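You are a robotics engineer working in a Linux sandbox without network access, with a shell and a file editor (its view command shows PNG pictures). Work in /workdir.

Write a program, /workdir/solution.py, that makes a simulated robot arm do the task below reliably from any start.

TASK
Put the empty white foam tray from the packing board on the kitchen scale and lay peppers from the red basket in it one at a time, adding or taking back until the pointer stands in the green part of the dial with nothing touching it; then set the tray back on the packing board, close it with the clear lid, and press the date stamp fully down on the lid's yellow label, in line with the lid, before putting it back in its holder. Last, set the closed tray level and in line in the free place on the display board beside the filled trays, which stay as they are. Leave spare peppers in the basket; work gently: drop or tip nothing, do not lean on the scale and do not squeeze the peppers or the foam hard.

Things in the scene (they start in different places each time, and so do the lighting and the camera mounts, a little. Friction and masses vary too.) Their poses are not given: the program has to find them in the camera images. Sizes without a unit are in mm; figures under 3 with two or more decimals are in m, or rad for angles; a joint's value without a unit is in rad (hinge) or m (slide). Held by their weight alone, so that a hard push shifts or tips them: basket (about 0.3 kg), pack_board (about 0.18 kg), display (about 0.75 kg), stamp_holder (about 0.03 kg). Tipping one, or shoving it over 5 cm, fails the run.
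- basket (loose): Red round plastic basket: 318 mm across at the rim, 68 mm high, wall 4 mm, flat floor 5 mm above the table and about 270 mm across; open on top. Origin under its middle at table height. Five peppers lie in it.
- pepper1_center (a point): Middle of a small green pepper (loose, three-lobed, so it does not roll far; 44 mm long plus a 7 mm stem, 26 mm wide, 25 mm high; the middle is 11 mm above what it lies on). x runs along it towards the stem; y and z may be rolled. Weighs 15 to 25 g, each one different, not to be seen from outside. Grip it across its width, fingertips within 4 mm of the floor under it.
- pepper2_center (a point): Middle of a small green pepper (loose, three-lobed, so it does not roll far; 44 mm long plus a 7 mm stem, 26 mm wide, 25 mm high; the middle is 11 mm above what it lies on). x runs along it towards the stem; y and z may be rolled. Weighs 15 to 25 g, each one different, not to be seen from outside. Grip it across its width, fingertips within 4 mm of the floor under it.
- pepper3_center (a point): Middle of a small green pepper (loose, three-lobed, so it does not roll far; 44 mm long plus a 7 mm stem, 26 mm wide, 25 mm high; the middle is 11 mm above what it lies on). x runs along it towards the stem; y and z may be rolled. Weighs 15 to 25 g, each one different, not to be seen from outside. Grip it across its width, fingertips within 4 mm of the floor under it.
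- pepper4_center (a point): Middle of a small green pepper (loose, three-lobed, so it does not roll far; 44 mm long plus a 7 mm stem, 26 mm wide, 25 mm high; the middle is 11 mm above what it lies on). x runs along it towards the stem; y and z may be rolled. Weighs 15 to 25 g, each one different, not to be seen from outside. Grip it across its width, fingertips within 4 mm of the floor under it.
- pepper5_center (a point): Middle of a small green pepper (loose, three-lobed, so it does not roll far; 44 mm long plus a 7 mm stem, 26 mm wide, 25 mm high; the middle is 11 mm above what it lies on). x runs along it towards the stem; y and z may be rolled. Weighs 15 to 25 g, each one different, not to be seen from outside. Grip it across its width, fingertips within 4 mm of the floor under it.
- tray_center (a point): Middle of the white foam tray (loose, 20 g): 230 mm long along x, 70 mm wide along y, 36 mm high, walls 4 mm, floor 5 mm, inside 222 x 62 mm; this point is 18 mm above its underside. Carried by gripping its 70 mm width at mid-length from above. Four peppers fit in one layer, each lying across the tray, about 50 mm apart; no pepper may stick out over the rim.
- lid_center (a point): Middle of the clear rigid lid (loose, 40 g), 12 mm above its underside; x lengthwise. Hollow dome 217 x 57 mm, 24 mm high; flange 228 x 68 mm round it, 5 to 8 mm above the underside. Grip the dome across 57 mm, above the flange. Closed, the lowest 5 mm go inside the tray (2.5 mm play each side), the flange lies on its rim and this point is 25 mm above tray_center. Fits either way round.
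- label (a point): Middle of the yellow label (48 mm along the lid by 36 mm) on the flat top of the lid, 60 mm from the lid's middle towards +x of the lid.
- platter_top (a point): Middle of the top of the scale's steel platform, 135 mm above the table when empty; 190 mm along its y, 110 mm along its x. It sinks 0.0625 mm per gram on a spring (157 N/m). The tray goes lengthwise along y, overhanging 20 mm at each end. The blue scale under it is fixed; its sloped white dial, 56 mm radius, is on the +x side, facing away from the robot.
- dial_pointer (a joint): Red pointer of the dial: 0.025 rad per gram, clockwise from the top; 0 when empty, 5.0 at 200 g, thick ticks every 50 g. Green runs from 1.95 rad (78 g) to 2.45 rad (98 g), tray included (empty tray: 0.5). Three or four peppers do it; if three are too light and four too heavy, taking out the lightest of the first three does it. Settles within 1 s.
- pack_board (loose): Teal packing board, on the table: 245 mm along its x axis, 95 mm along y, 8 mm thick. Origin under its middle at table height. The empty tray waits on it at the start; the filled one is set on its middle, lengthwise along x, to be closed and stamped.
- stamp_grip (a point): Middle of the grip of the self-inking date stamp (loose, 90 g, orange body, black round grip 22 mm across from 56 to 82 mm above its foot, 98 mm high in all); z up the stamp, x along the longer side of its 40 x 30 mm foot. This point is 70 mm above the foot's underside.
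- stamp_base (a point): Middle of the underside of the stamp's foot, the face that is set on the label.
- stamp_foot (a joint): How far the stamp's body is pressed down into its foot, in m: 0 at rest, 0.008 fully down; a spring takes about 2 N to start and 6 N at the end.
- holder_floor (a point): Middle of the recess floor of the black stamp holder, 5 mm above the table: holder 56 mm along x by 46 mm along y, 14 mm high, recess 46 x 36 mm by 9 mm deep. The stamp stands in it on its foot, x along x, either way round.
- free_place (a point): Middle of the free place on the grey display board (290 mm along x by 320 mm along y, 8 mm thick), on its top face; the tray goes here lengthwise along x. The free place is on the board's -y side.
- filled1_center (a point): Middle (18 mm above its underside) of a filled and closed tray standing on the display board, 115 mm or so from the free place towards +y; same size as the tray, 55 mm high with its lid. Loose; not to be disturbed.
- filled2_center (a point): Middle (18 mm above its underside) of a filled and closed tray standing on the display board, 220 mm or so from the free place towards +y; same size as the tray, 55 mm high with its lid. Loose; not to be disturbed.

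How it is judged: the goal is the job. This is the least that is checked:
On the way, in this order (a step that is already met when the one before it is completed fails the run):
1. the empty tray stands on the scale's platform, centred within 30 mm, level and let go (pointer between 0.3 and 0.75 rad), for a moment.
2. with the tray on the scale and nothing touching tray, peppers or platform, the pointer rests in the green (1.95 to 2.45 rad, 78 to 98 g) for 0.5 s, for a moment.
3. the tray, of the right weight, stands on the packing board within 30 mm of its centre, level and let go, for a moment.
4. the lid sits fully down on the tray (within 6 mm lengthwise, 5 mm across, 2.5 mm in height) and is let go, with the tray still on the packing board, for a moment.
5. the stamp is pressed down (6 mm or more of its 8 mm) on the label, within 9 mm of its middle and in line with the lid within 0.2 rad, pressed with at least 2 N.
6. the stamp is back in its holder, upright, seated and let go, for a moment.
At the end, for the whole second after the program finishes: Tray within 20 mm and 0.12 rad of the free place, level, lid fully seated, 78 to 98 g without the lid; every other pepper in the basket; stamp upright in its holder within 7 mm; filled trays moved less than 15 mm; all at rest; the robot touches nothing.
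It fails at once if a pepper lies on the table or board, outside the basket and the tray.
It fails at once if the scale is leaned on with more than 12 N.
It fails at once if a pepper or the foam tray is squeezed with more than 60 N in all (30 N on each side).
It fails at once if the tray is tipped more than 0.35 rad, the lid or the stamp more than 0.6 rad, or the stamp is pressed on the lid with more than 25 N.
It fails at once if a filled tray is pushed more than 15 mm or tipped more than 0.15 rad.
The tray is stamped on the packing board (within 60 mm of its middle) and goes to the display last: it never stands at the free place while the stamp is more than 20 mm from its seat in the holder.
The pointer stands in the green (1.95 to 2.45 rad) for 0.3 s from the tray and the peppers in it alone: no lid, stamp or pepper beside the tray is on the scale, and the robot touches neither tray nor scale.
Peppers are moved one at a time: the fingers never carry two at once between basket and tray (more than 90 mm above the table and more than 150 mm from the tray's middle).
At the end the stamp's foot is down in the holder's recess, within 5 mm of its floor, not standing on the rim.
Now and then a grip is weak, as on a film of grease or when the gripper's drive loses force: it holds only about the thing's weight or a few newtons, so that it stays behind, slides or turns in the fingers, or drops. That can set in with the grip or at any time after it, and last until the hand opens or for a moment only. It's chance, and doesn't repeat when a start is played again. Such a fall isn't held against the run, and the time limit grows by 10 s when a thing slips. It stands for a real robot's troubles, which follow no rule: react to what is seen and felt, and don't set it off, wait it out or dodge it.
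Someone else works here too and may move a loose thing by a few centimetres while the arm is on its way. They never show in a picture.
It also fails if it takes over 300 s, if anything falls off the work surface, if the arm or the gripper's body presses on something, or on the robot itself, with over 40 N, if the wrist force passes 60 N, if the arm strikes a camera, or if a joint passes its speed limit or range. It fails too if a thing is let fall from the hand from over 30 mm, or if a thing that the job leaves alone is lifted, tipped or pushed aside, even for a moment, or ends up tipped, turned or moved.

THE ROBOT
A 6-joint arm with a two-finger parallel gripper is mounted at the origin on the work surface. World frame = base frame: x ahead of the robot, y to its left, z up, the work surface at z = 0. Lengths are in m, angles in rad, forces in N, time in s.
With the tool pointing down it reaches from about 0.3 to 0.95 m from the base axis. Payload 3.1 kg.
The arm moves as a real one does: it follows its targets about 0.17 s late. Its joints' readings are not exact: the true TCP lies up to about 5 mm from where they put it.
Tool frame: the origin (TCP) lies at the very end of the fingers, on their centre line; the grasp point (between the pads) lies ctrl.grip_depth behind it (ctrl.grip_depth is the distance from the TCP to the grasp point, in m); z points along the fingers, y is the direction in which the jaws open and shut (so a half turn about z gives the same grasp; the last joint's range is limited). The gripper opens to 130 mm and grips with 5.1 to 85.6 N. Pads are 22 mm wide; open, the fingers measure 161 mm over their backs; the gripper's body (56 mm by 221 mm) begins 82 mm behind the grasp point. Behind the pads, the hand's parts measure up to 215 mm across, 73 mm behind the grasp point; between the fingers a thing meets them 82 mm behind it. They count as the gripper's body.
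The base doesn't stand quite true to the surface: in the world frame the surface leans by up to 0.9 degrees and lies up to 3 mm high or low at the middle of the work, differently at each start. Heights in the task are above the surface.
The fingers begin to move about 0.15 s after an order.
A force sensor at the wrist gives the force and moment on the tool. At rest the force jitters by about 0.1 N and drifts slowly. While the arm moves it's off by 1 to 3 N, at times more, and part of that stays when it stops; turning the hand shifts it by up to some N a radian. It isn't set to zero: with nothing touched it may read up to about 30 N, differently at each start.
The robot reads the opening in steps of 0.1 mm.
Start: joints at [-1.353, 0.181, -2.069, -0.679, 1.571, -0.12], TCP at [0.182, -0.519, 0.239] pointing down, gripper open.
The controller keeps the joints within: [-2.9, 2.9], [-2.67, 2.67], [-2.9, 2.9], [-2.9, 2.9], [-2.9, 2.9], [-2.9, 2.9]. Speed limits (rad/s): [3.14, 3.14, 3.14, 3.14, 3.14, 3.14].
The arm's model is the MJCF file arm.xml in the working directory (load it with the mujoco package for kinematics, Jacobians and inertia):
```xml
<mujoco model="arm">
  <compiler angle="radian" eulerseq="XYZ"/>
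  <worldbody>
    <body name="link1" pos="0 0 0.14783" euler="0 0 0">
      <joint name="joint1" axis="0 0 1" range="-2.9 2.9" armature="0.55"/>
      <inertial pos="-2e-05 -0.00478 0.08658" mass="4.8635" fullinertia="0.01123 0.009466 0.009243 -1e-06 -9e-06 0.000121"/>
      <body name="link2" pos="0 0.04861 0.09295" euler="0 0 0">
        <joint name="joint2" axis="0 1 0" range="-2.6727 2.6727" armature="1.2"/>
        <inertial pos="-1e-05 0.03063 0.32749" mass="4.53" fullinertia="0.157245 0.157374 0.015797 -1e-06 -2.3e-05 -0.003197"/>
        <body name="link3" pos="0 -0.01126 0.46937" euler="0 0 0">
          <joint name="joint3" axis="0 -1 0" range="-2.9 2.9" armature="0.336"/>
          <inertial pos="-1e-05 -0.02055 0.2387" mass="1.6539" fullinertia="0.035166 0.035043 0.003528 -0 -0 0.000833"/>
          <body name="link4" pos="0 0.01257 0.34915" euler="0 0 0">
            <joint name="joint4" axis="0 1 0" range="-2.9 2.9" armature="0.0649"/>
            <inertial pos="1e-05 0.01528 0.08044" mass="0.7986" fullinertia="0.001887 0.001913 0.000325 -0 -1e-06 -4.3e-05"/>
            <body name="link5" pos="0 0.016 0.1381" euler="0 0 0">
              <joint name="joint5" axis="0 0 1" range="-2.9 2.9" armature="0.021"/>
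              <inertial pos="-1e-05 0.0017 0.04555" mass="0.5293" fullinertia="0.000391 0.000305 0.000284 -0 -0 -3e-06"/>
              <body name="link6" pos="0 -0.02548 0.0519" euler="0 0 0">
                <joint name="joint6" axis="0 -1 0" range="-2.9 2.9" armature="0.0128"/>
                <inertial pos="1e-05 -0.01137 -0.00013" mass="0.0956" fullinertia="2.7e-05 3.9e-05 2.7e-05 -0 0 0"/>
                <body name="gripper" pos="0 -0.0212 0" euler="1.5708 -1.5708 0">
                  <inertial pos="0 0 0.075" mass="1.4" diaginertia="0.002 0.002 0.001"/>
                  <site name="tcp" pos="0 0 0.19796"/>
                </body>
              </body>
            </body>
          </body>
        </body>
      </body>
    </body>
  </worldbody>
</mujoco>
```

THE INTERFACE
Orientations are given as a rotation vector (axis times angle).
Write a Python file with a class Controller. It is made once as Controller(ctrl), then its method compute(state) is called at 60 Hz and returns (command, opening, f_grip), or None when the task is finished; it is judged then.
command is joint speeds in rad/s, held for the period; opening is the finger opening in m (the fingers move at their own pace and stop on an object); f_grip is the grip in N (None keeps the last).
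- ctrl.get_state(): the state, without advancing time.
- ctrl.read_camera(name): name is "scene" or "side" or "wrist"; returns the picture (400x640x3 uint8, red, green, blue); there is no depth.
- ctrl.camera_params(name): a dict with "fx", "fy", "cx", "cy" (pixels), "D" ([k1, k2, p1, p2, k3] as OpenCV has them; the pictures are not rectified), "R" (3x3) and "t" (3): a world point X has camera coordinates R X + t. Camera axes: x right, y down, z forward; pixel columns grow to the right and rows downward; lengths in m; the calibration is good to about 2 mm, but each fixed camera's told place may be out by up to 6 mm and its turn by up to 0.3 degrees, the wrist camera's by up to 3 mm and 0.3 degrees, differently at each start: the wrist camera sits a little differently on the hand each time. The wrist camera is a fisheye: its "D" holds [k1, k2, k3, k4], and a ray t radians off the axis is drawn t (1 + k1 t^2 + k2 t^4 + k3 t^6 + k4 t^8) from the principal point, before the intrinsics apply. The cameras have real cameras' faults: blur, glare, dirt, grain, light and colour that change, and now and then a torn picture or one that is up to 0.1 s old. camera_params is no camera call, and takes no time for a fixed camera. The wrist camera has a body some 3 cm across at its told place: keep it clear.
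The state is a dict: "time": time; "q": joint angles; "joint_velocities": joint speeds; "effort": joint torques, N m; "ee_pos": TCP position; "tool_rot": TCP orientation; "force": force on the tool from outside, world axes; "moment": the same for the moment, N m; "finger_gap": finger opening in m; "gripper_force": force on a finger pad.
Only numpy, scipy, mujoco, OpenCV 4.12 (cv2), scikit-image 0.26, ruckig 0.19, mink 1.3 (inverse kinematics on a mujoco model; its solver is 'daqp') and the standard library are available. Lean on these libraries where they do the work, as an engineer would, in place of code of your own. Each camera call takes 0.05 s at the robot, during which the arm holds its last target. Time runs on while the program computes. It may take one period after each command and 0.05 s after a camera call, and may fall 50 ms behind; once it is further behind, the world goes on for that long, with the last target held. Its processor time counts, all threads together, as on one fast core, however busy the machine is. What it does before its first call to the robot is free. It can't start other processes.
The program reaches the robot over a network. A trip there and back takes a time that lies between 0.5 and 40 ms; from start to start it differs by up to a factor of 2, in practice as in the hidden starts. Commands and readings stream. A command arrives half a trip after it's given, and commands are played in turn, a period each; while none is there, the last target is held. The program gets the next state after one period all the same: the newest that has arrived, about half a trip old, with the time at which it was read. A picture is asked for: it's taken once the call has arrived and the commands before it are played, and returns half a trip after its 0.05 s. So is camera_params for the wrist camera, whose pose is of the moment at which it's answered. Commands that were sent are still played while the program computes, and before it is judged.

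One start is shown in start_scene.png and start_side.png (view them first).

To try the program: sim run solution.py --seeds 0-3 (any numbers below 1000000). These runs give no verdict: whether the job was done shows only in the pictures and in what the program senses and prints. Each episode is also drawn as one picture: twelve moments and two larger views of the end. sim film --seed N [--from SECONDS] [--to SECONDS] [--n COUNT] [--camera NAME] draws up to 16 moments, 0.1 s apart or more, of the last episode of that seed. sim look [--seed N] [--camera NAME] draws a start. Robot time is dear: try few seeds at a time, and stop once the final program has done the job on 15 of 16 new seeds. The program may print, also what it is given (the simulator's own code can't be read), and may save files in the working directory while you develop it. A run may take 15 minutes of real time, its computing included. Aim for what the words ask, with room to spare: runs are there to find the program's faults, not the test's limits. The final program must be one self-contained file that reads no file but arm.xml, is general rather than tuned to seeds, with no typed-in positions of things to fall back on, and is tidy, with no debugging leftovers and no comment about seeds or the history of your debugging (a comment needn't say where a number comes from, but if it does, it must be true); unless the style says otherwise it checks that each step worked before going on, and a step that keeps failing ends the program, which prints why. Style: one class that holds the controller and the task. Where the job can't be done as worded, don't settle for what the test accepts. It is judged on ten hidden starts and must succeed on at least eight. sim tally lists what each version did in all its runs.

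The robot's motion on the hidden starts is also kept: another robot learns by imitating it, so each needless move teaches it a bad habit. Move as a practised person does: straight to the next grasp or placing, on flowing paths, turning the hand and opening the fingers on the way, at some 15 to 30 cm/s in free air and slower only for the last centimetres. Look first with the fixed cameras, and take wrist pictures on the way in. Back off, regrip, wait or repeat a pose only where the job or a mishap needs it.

View /workdir/start_scene.png

View /workdir/start_side.png

```bash
cd /workdir; ls -la; sim --help; sim run --help; sim look --help; sim film --help; nproc; python -V
```

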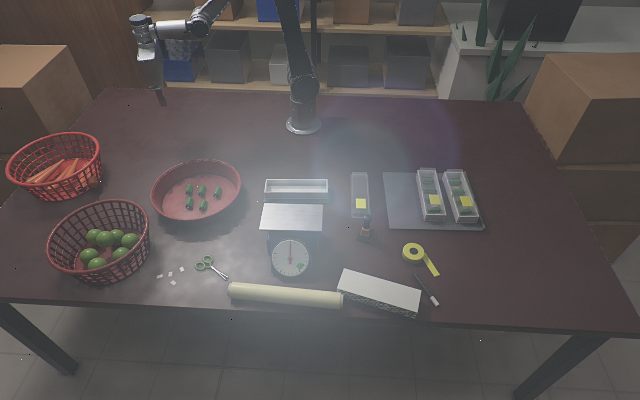

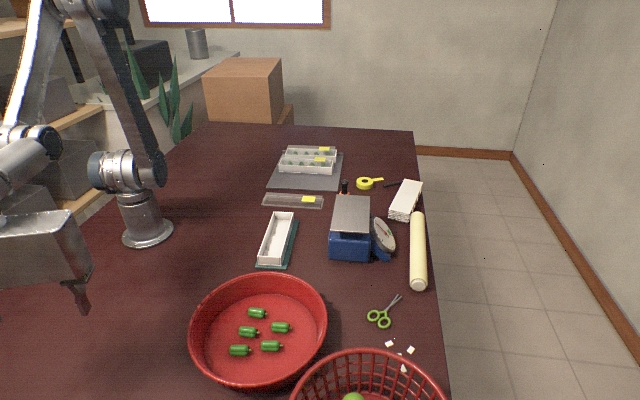

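```text
total 744
drwxr-xr-x  3 agent agent   4096 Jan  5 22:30 .
drwxr-xr-x 23 root  root    4096 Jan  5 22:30 ..
-rw-r--r--  1 agent agent   2080 Jan  1  1970 arm.xml
drwxr-xr-x  2 agent agent   4096 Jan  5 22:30 pics
-rw-r--r--  1 agent agent 311650 Jan  1  1970 start_scene.png
-rw-r--r--  1 agent agent 428722 Jan  1  1970 start_side.png
usage: sim [-h] {run,look,film,tally} ...

positional arguments:
  {run,look,film,tally}

options:
  -h, --help            show this help message and exit
usage: sim run [-h] [--seeds SEEDS] [--film] program

positional arguments:
  program

options:
  -h, --help     show this help message and exit
  --seeds SEEDS
  --film
usage: sim look [-h] [--seed SEED] [--camera CAMERA]

options:
  -h, --help       show this help message and exit
  --seed SEED
  --camera CAMERA
usage: sim film [-h] [--seed SEED] [--from START] [--to STOP] [--n N]
                [--camera CAMERA]

options:
  -h, --help       show this help message and exit
  --seed SEED
  --from START
  --to STOP
  --n N
  --camera CAMERA
4
Python 3.13.15
```

```bash
cd /workdir; for s in 1 2 3; do sim look --seed $s; done; sim look --seed 1 --camera wrist; ls pics; sim tally
```

```text
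picture: /workdir/pics/look_1.png
picture: /workdir/pics/look_2.png
picture: /workdir/pics/look_3.png
picture: /workdir/pics/look_4.png
look_1.png
look_2.png
look_3.png
look_4.png
no runs yet
```

View /workdir/pics/look_1.png

View /workdir/pics/look_2.png

View /workdir/pics/look_3.png

View /workdir/pics/look_4.png

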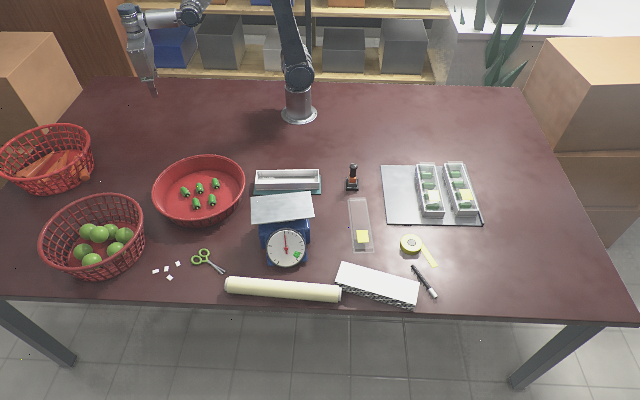

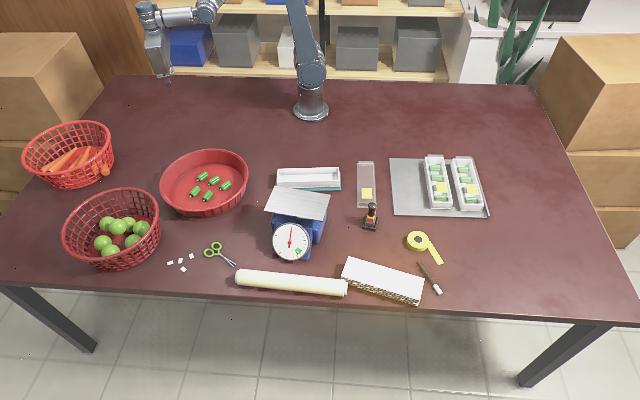

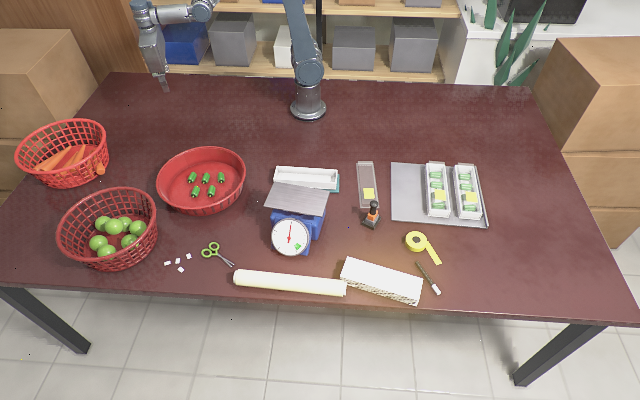

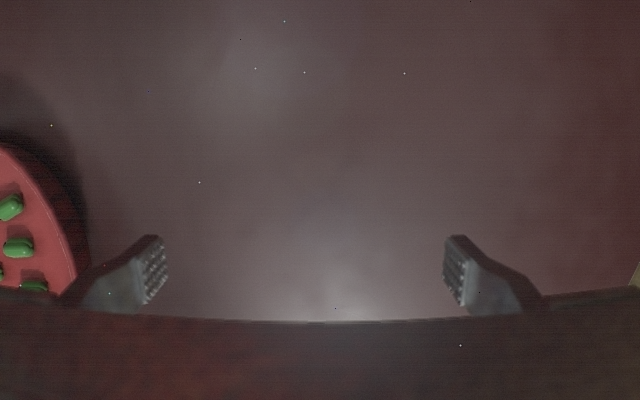

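```bash
cd /workdir; mkdir -p dev data; cat > dev/probe0.py <<'E'
import numpy as np, pickle, time, os
class Controller:
    def __init__(s, ctrl):
        s.c=ctrl
    def compute(s, st):
        c=s.c
        d={'st':st,'gd':c.grip_depth}
        for n in ('scene','side','wrist'):
            d[n]=[c.read_camera(n) for _ in range(3)]
            d[n+'_p']=c.camera_params(n)
        k=len([f for f in os.listdir('/workdir/data') if f.startswith('s0_')])
        pickle.dump(d,open('/workdir/data/s0_%d.pkl'%int(abs(d['scene_p']['t'][0])*1e6),'wb'))
        np.set_printoptions(precision=4,suppress=True)
        print(st,c.grip_depth,[a for a in dir(c) if a[0]!='_'])
        for n in ('scene','side','wrist'):
            p=d[n+'_p'];print(n,p,-np.array(p['R']).T@p['t'])
        print(c.get_state()['time'], os.getcwd())
        return None
E
time sim run dev/probe0.py --seeds 0-1; ls data pics
```

```text
seed 0: ran (1.82 s)
  peaks (forces smoothed over 0.04 s; joint_speed as a share of its limit): {'wrist_N': 0.33, 'joint_speed': 0.0}
  printed:
    {'time': 0.0, 'q': array([-1.3517,  0.1848, -2.0734, -0.6769,  1.5733, -0.1201]), 'joint_velocities': array([ 0.0016,  0.0012, -0.006 ,  0.0009, -0.003 , -0.0001]), 'effort': array([ -0.055 , -21.7476,  14.6429,  -4.3774,  -0.0074,   0.0075]), 'ee_pos': array([ 0.1831, -0.5161,  0.234 ]), 'tool_rot': array([-2.5573,  1.8094,  0.0096]), 'force': array([  5.262 ,  10.0045, -16.7505]), 'moment': array([ 0.325 , -0.0214,  0.0899]), 'gripper_force': 0.0, 'finger_gap': 0.130416} 0.0115 ['MotionError', 'camera_params', 'get_state', 'grip_depth', 'read_camera']
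    scene {'fx': 383.9555555555556, 'fy': 384.07222222222225, 'cx': 321.6166666666666, 'cy': 199.9611111111111, 'D': array([0., 0., 0., 0., 0.]), 'R': array([[-0.0802,  0.9967,  0.0146],
           [ 0.7543,  0.0702, -0.6527],
           [-0.6516, -0.0413, -0.7575]]), 't': array([-0.0742, -0.3939,  1.7391])} [1.4244 0.1735 1.0613]
    side {'fx': 359.50000000000006, 'fy': 359.11111111111114, 'cx': 327.5388888888889, 'cy': 200.0, 'D': array([-0.0546,  0.0641,  0.0003, -0.    , -0.0207]), 'R': array([[ 0.9939,  0.1102,  0.0086],
           [ 0.0659, -0.528 , -0.8467],
           [-0.0887,  0.842 , -0.5321]]), 't': array([-0.6229,  0.1056,  1.1595])} [ 0.715  -0.8519  0.7117]
    wrist {'fx': 419.3, 'fy': 419.0, 'cx': 319.5, 'cy': 199.5, 'D': array([-0.012,  0.   ,  0.   ,  0.   ]), 'R': array([[-0.9431, -0.3325, -0.0034],
           [-0.323 ,  0.9138,  0.2464],
           [-0.0788,  0.2335, -0.9692]]), 't': array([-0.0036,  0.4992,  0.5509])} [ 0.2012 -0.5859  0.4109]
    0.5167 /workdir
seed 1: ran (1.84 s)
  peaks (forces smoothed over 0.04 s; joint_speed as a share of its limit): {'wrist_N': 0.34, 'joint_speed': 0.0}
  printed:
    {'time': 0.0, 'q': array([-1.3546,  0.1849, -2.0735, -0.6769,  1.5683, -0.1201]), 'joint_velocities': array([-0.0009,  0.0031, -0.0057,  0.0021,  0.0038,  0.0028]), 'effort': array([  0.2794, -21.8875,  14.6015,  -4.3644,   0.1134,   0.0175]), 'ee_pos': array([ 0.1804, -0.5168,  0.2339]), 'tool_rot': array([-2.5575,  1.8152,  0.0151]), 'force': array([ 1.4597, -9.6154, -4.3214]), 'moment': array([ 0.0261, -0.0016,  0.0214]), 'gripper_force': 0.0, 'finger_gap': 0.130416} 0.0115 ['MotionError', 'camera_params', 'get_state', 'grip_depth', 'read_camera']
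    scene {'fx': 383.9555555555556, 'fy': 384.07222222222225, 'cx': 321.6166666666666, 'cy': 199.9611111111111, 'D': array([0., 0., 0., 0., 0.]), 'R': array([[-0.045 ,  0.999 ,  0.0069],
           [ 0.738 ,  0.0379, -0.6737],
           [-0.6733, -0.0252, -0.739 ]]), 't': array([-0.1038, -0.3884,  1.7192])} [1.4395 0.1618 1.0095]
    side {'fx': 359.50000000000006, 'fy': 359.11111111111114, 'cx': 327.5388888888889, 'cy': 200.0, 'D': array([-0.0546,  0.0641,  0.0003, -0.    , -0.0207]), 'R': array([[ 0.9952,  0.0909, -0.0363],
           [ 0.0199, -0.551 , -0.8343],
           [-0.0959,  0.8296, -0.5501]]), 't': array([-0.6179,  0.1375,  1.1608])} [ 0.7234 -0.831   0.7308]
    wrist {'fx': 419.3, 'fy': 419.0, 'cx': 319.5, 'cy': 199.5, 'D': array([-0.012,  0.   ,  0.   ,  0.   ]), 'R': array([[-0.9441, -0.3298,  0.0016],
           [-0.3192,  0.9149,  0.2471],
           [-0.0829,  0.2327, -0.969 ]]), 't': array([-0.0061,  0.4988,  0.5511])} [ 0.1992 -0.5866  0.4108]
    0.5417 /workdir
2 run
data:
s0_103835.pkl
s0_74220.pkl

pics:
look_1.png
look_2.png
look_3.png
look_4.png

real	0m9.749s
user	0m0.028s
sys	0m0.016s
```

```bash
cd /workdir; sed -i '/print(/d; /for n in (.scene.,.side.,.wrist.):$/{N;/p=d/d}' dev/probe0.py; cat > dev/probe0.py <<'E'
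import numpy as np, pickle, time, os
class Controller:
    def __init__(s, ctrl):
        s.c=ctrl
    def compute(s, st):
        c=s.c
        d={'st':st,'gd':c.grip_depth}
        for n in ('scene','side','wrist'):
            d[n]=[c.read_camera(n) for _ in range(3)]
            d[n+'_p']=c.camera_params(n)
        k=int(abs(d['scene_p']['t'][0])*1e6)
        pickle.dump(d,open('/workdir/data/s0_%d.pkl'%k,'wb')); print(k)
        return None
E
sim run dev/probe0.py --seeds 2-9 | grep -E "seed|^ +[0-9]"
cat > dev/util.py <<'E'
import numpy as np, cv2, pickle, glob
from scipy.spatial.transform import Rotation as Rot
np.set_printoptions(precision=4,suppress=True,linewidth=160)
def proj(p,X):
    X=np.asarray(X,float); c=X@np.array(p['R']).T+p['t']; D=p['D']
    x=c[...,0]/c[...,2]; y=c[...,1]/c[...,2]; r2=x*x+y*y
    if len(D)==4:
        r=np.sqrt(r2)+1e-12; t=np.arctan(r); s=t*(1+D[0]*t*t)/r; x=x*s;y=y*s
    else:
        k=1+r2*(D[0]+r2*(D[1]+r2*D[4])); x,y=x*k+2*D[2]*x*y+D[3]*(r2+2*x*x),y*k+D[2]*(r2+2*y*y)+2*D[3]*x*y
    return np.stack([p['fx']*x+p['cx'],p['fy']*y+p['cy']],-1)
def top(im,p,z,x0,x1,y0,y1,res):
    X,Y=np.meshgrid(np.arange(x0,x1,res),np.arange(y0,y1,res),indexing='ij')
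    uv=proj(p,np.stack([X,Y,0*X+z],-1)).astype(np.float32)
    return cv2.remap(im,uv[...,0],uv[...,1],cv2.INTER_CUBIC)
def save(n,im): cv2.imwrite('/workdir/pics/'+n+'.png',im[...,::-1] if im.ndim==3 else im)
E
cd dev; python -c "
from util import *
rows=[]
for f in sorted(glob.glob('../data/s0_*')):
    d=pickle.load(open(f,'rb'))
    R=Rot.from_rotvec(d['st']['tool_rot']).as_matrix();p=d['wrist_p']
    print(f,R.T@(-p['R'].T@p['t']-d['st']['ee_pos']),Rot.from_matrix(R.T@p['R'].T).as_rotvec())
    rows.append(np.hstack([top(d[n][0],d[n+'_p'],0.02,0.3,0.95,-0.55,0.75,0.0016) for n in('scene','side')]))
save('a',np.vstack(rows[:5]));save('b',np.vstack(rows[5:]))
"
```

View /workdir/pics/a.png

View /workdir/pics/b.png

```text
seed 2: ran (1.8 s)
    56889
seed 3: ran (1.8 s)
    60160
seed 4: ran (1.82 s)
    95846
seed 5: ran (1.83 s)
    56778
seed 6: ran (1.82 s)
    91742
seed 7: ran (1.82 s)
    73327
seed 8: ran (1.82 s)
    58381
seed 9: ran (1.8 s)
    81157
../data/s0_103835.pkl [ 0.0701  0.0055 -0.1777] [-0.1877 -0.1872  1.563 ]
../data/s0_56778.pkl [ 0.0702  0.0055 -0.1777] [-0.1877 -0.1872  1.5631]
../data/s0_56889.pkl [ 0.0701  0.0055 -0.1777] [-0.1877 -0.1872  1.563 ]
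../data/s0_58381.pkl [ 0.0702  0.0055 -0.1777] [-0.1876 -0.1871  1.5629]
../data/s0_60160.pkl [ 0.0702  0.0055 -0.1777] [-0.1877 -0.1871  1.563 ]
../data/s0_73327.pkl [ 0.0702  0.0055 -0.1777] [-0.1877 -0.1872  1.563 ]
../data/s0_74220.pkl [ 0.0701  0.0055 -0.1776] [-0.1877 -0.1872  1.563 ]
../data/s0_81157.pkl [ 0.0702  0.0055 -0.1777] [-0.1876 -0.1872  1.563 ]
../data/s0_91742.pkl [ 0.0702  0.0055 -0.1777] [-0.1876 -0.1872  1.5629]
../data/s0_95846.pkl [ 0.0701  0.0055 -0.1777] [-0.1877 -0.1872  1.563 ]
```

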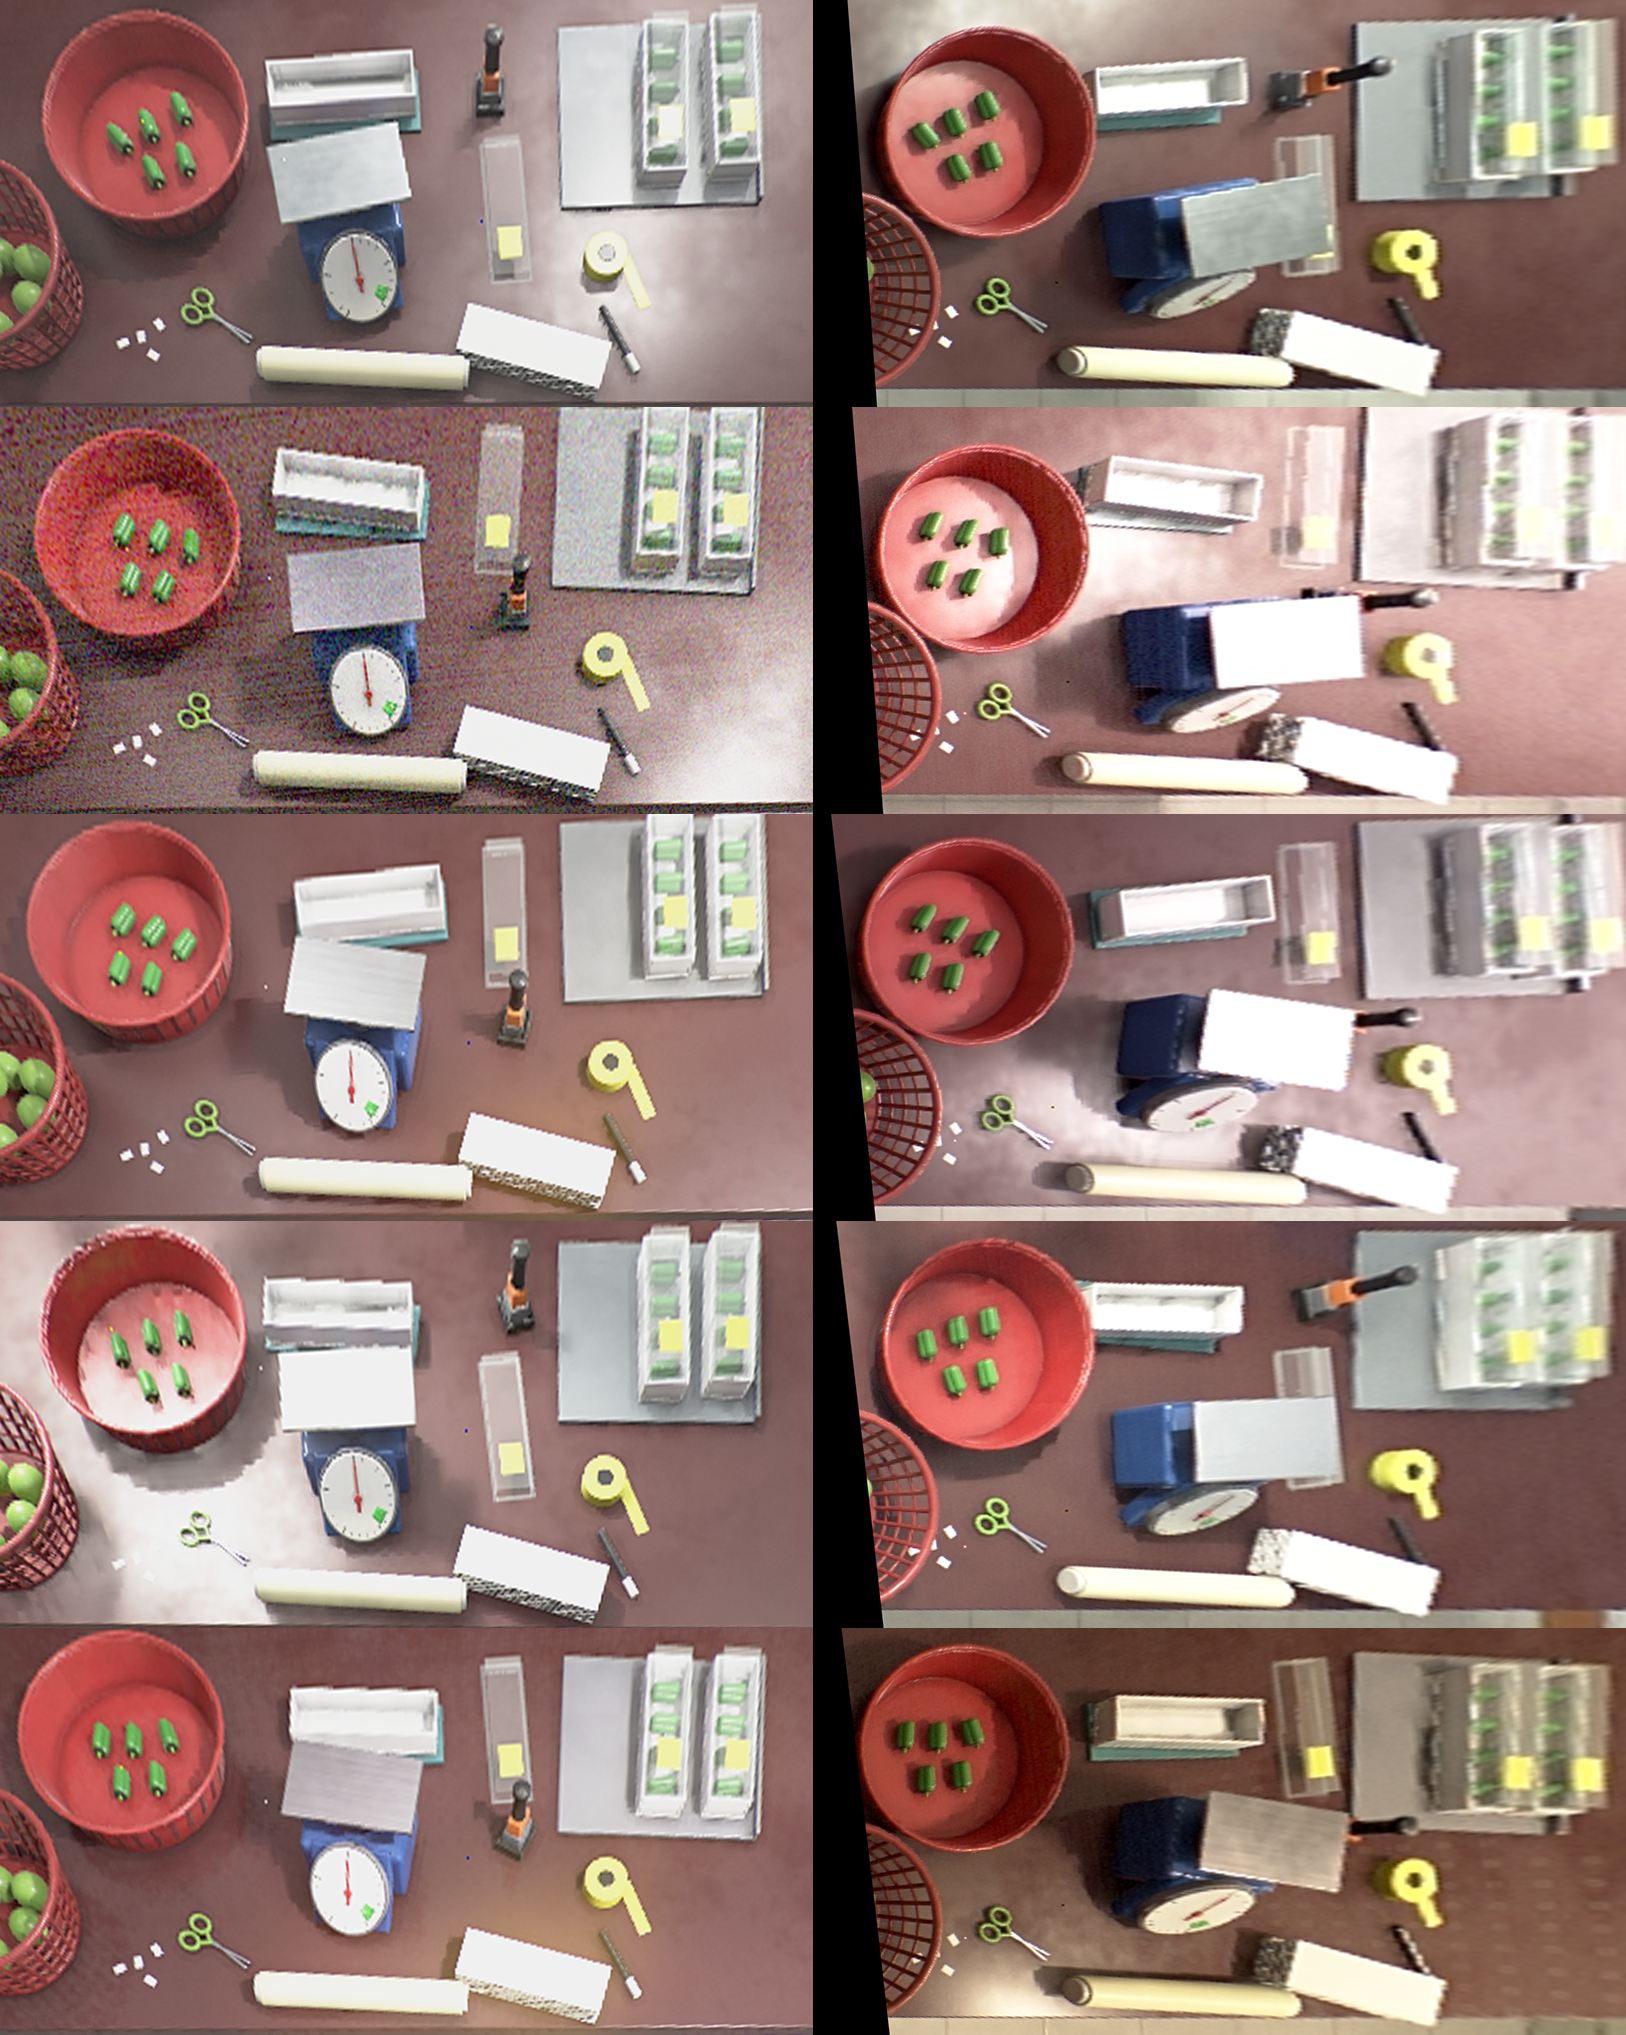

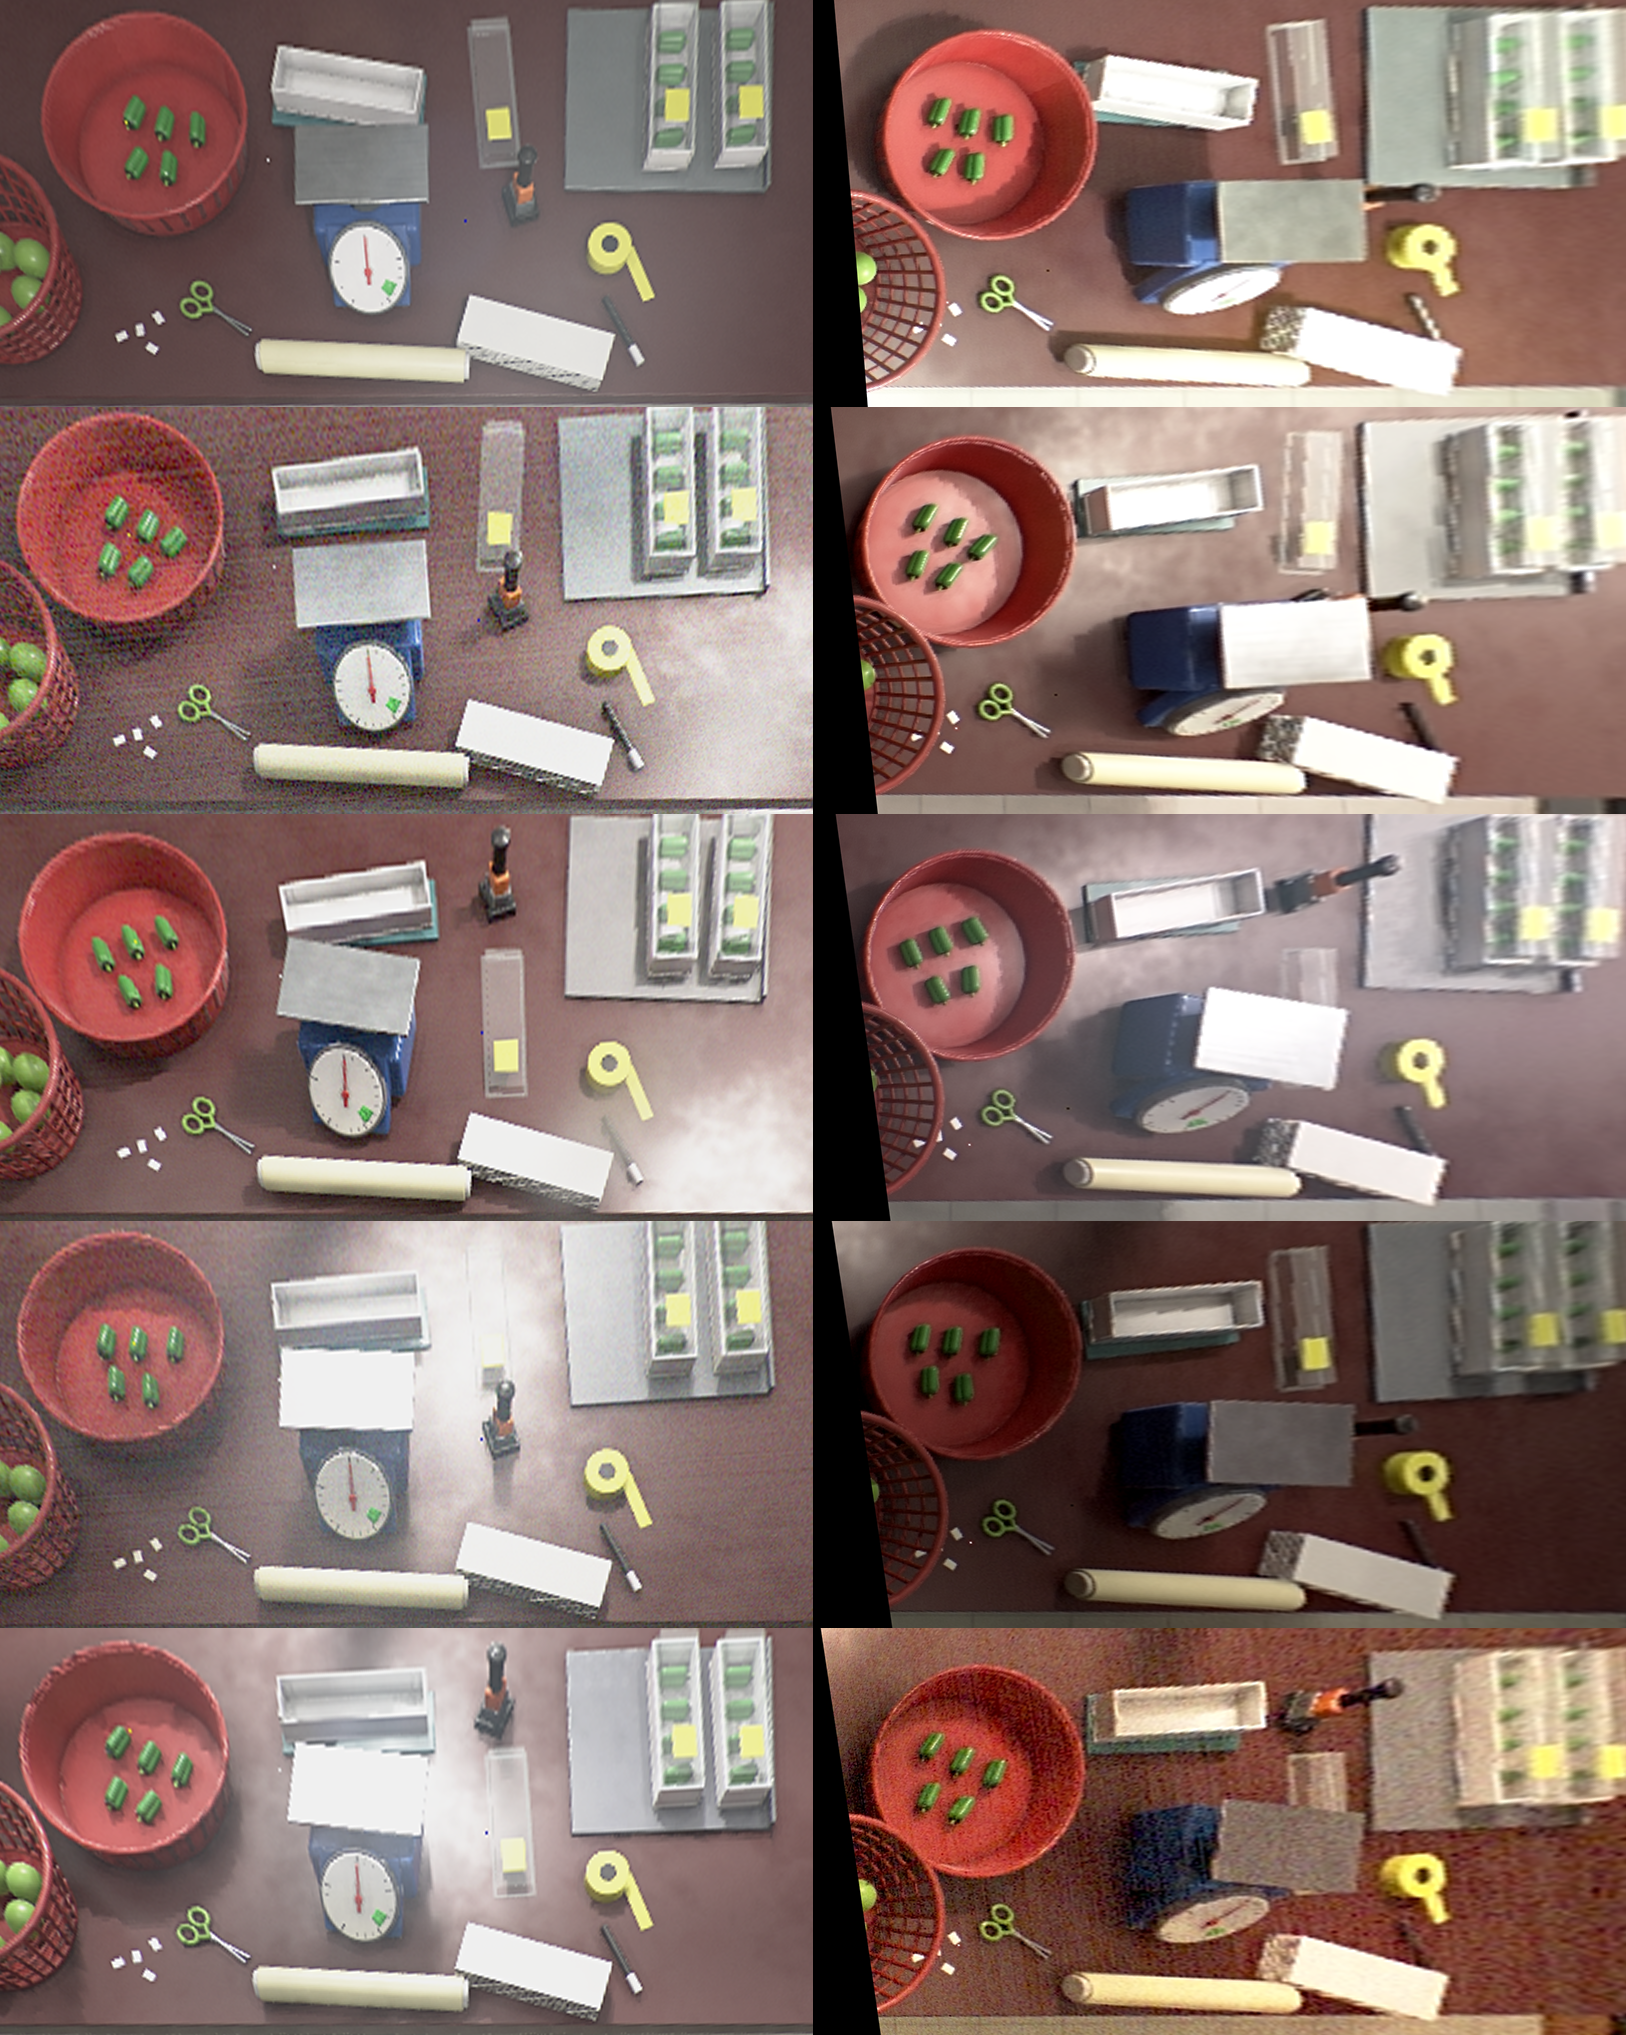

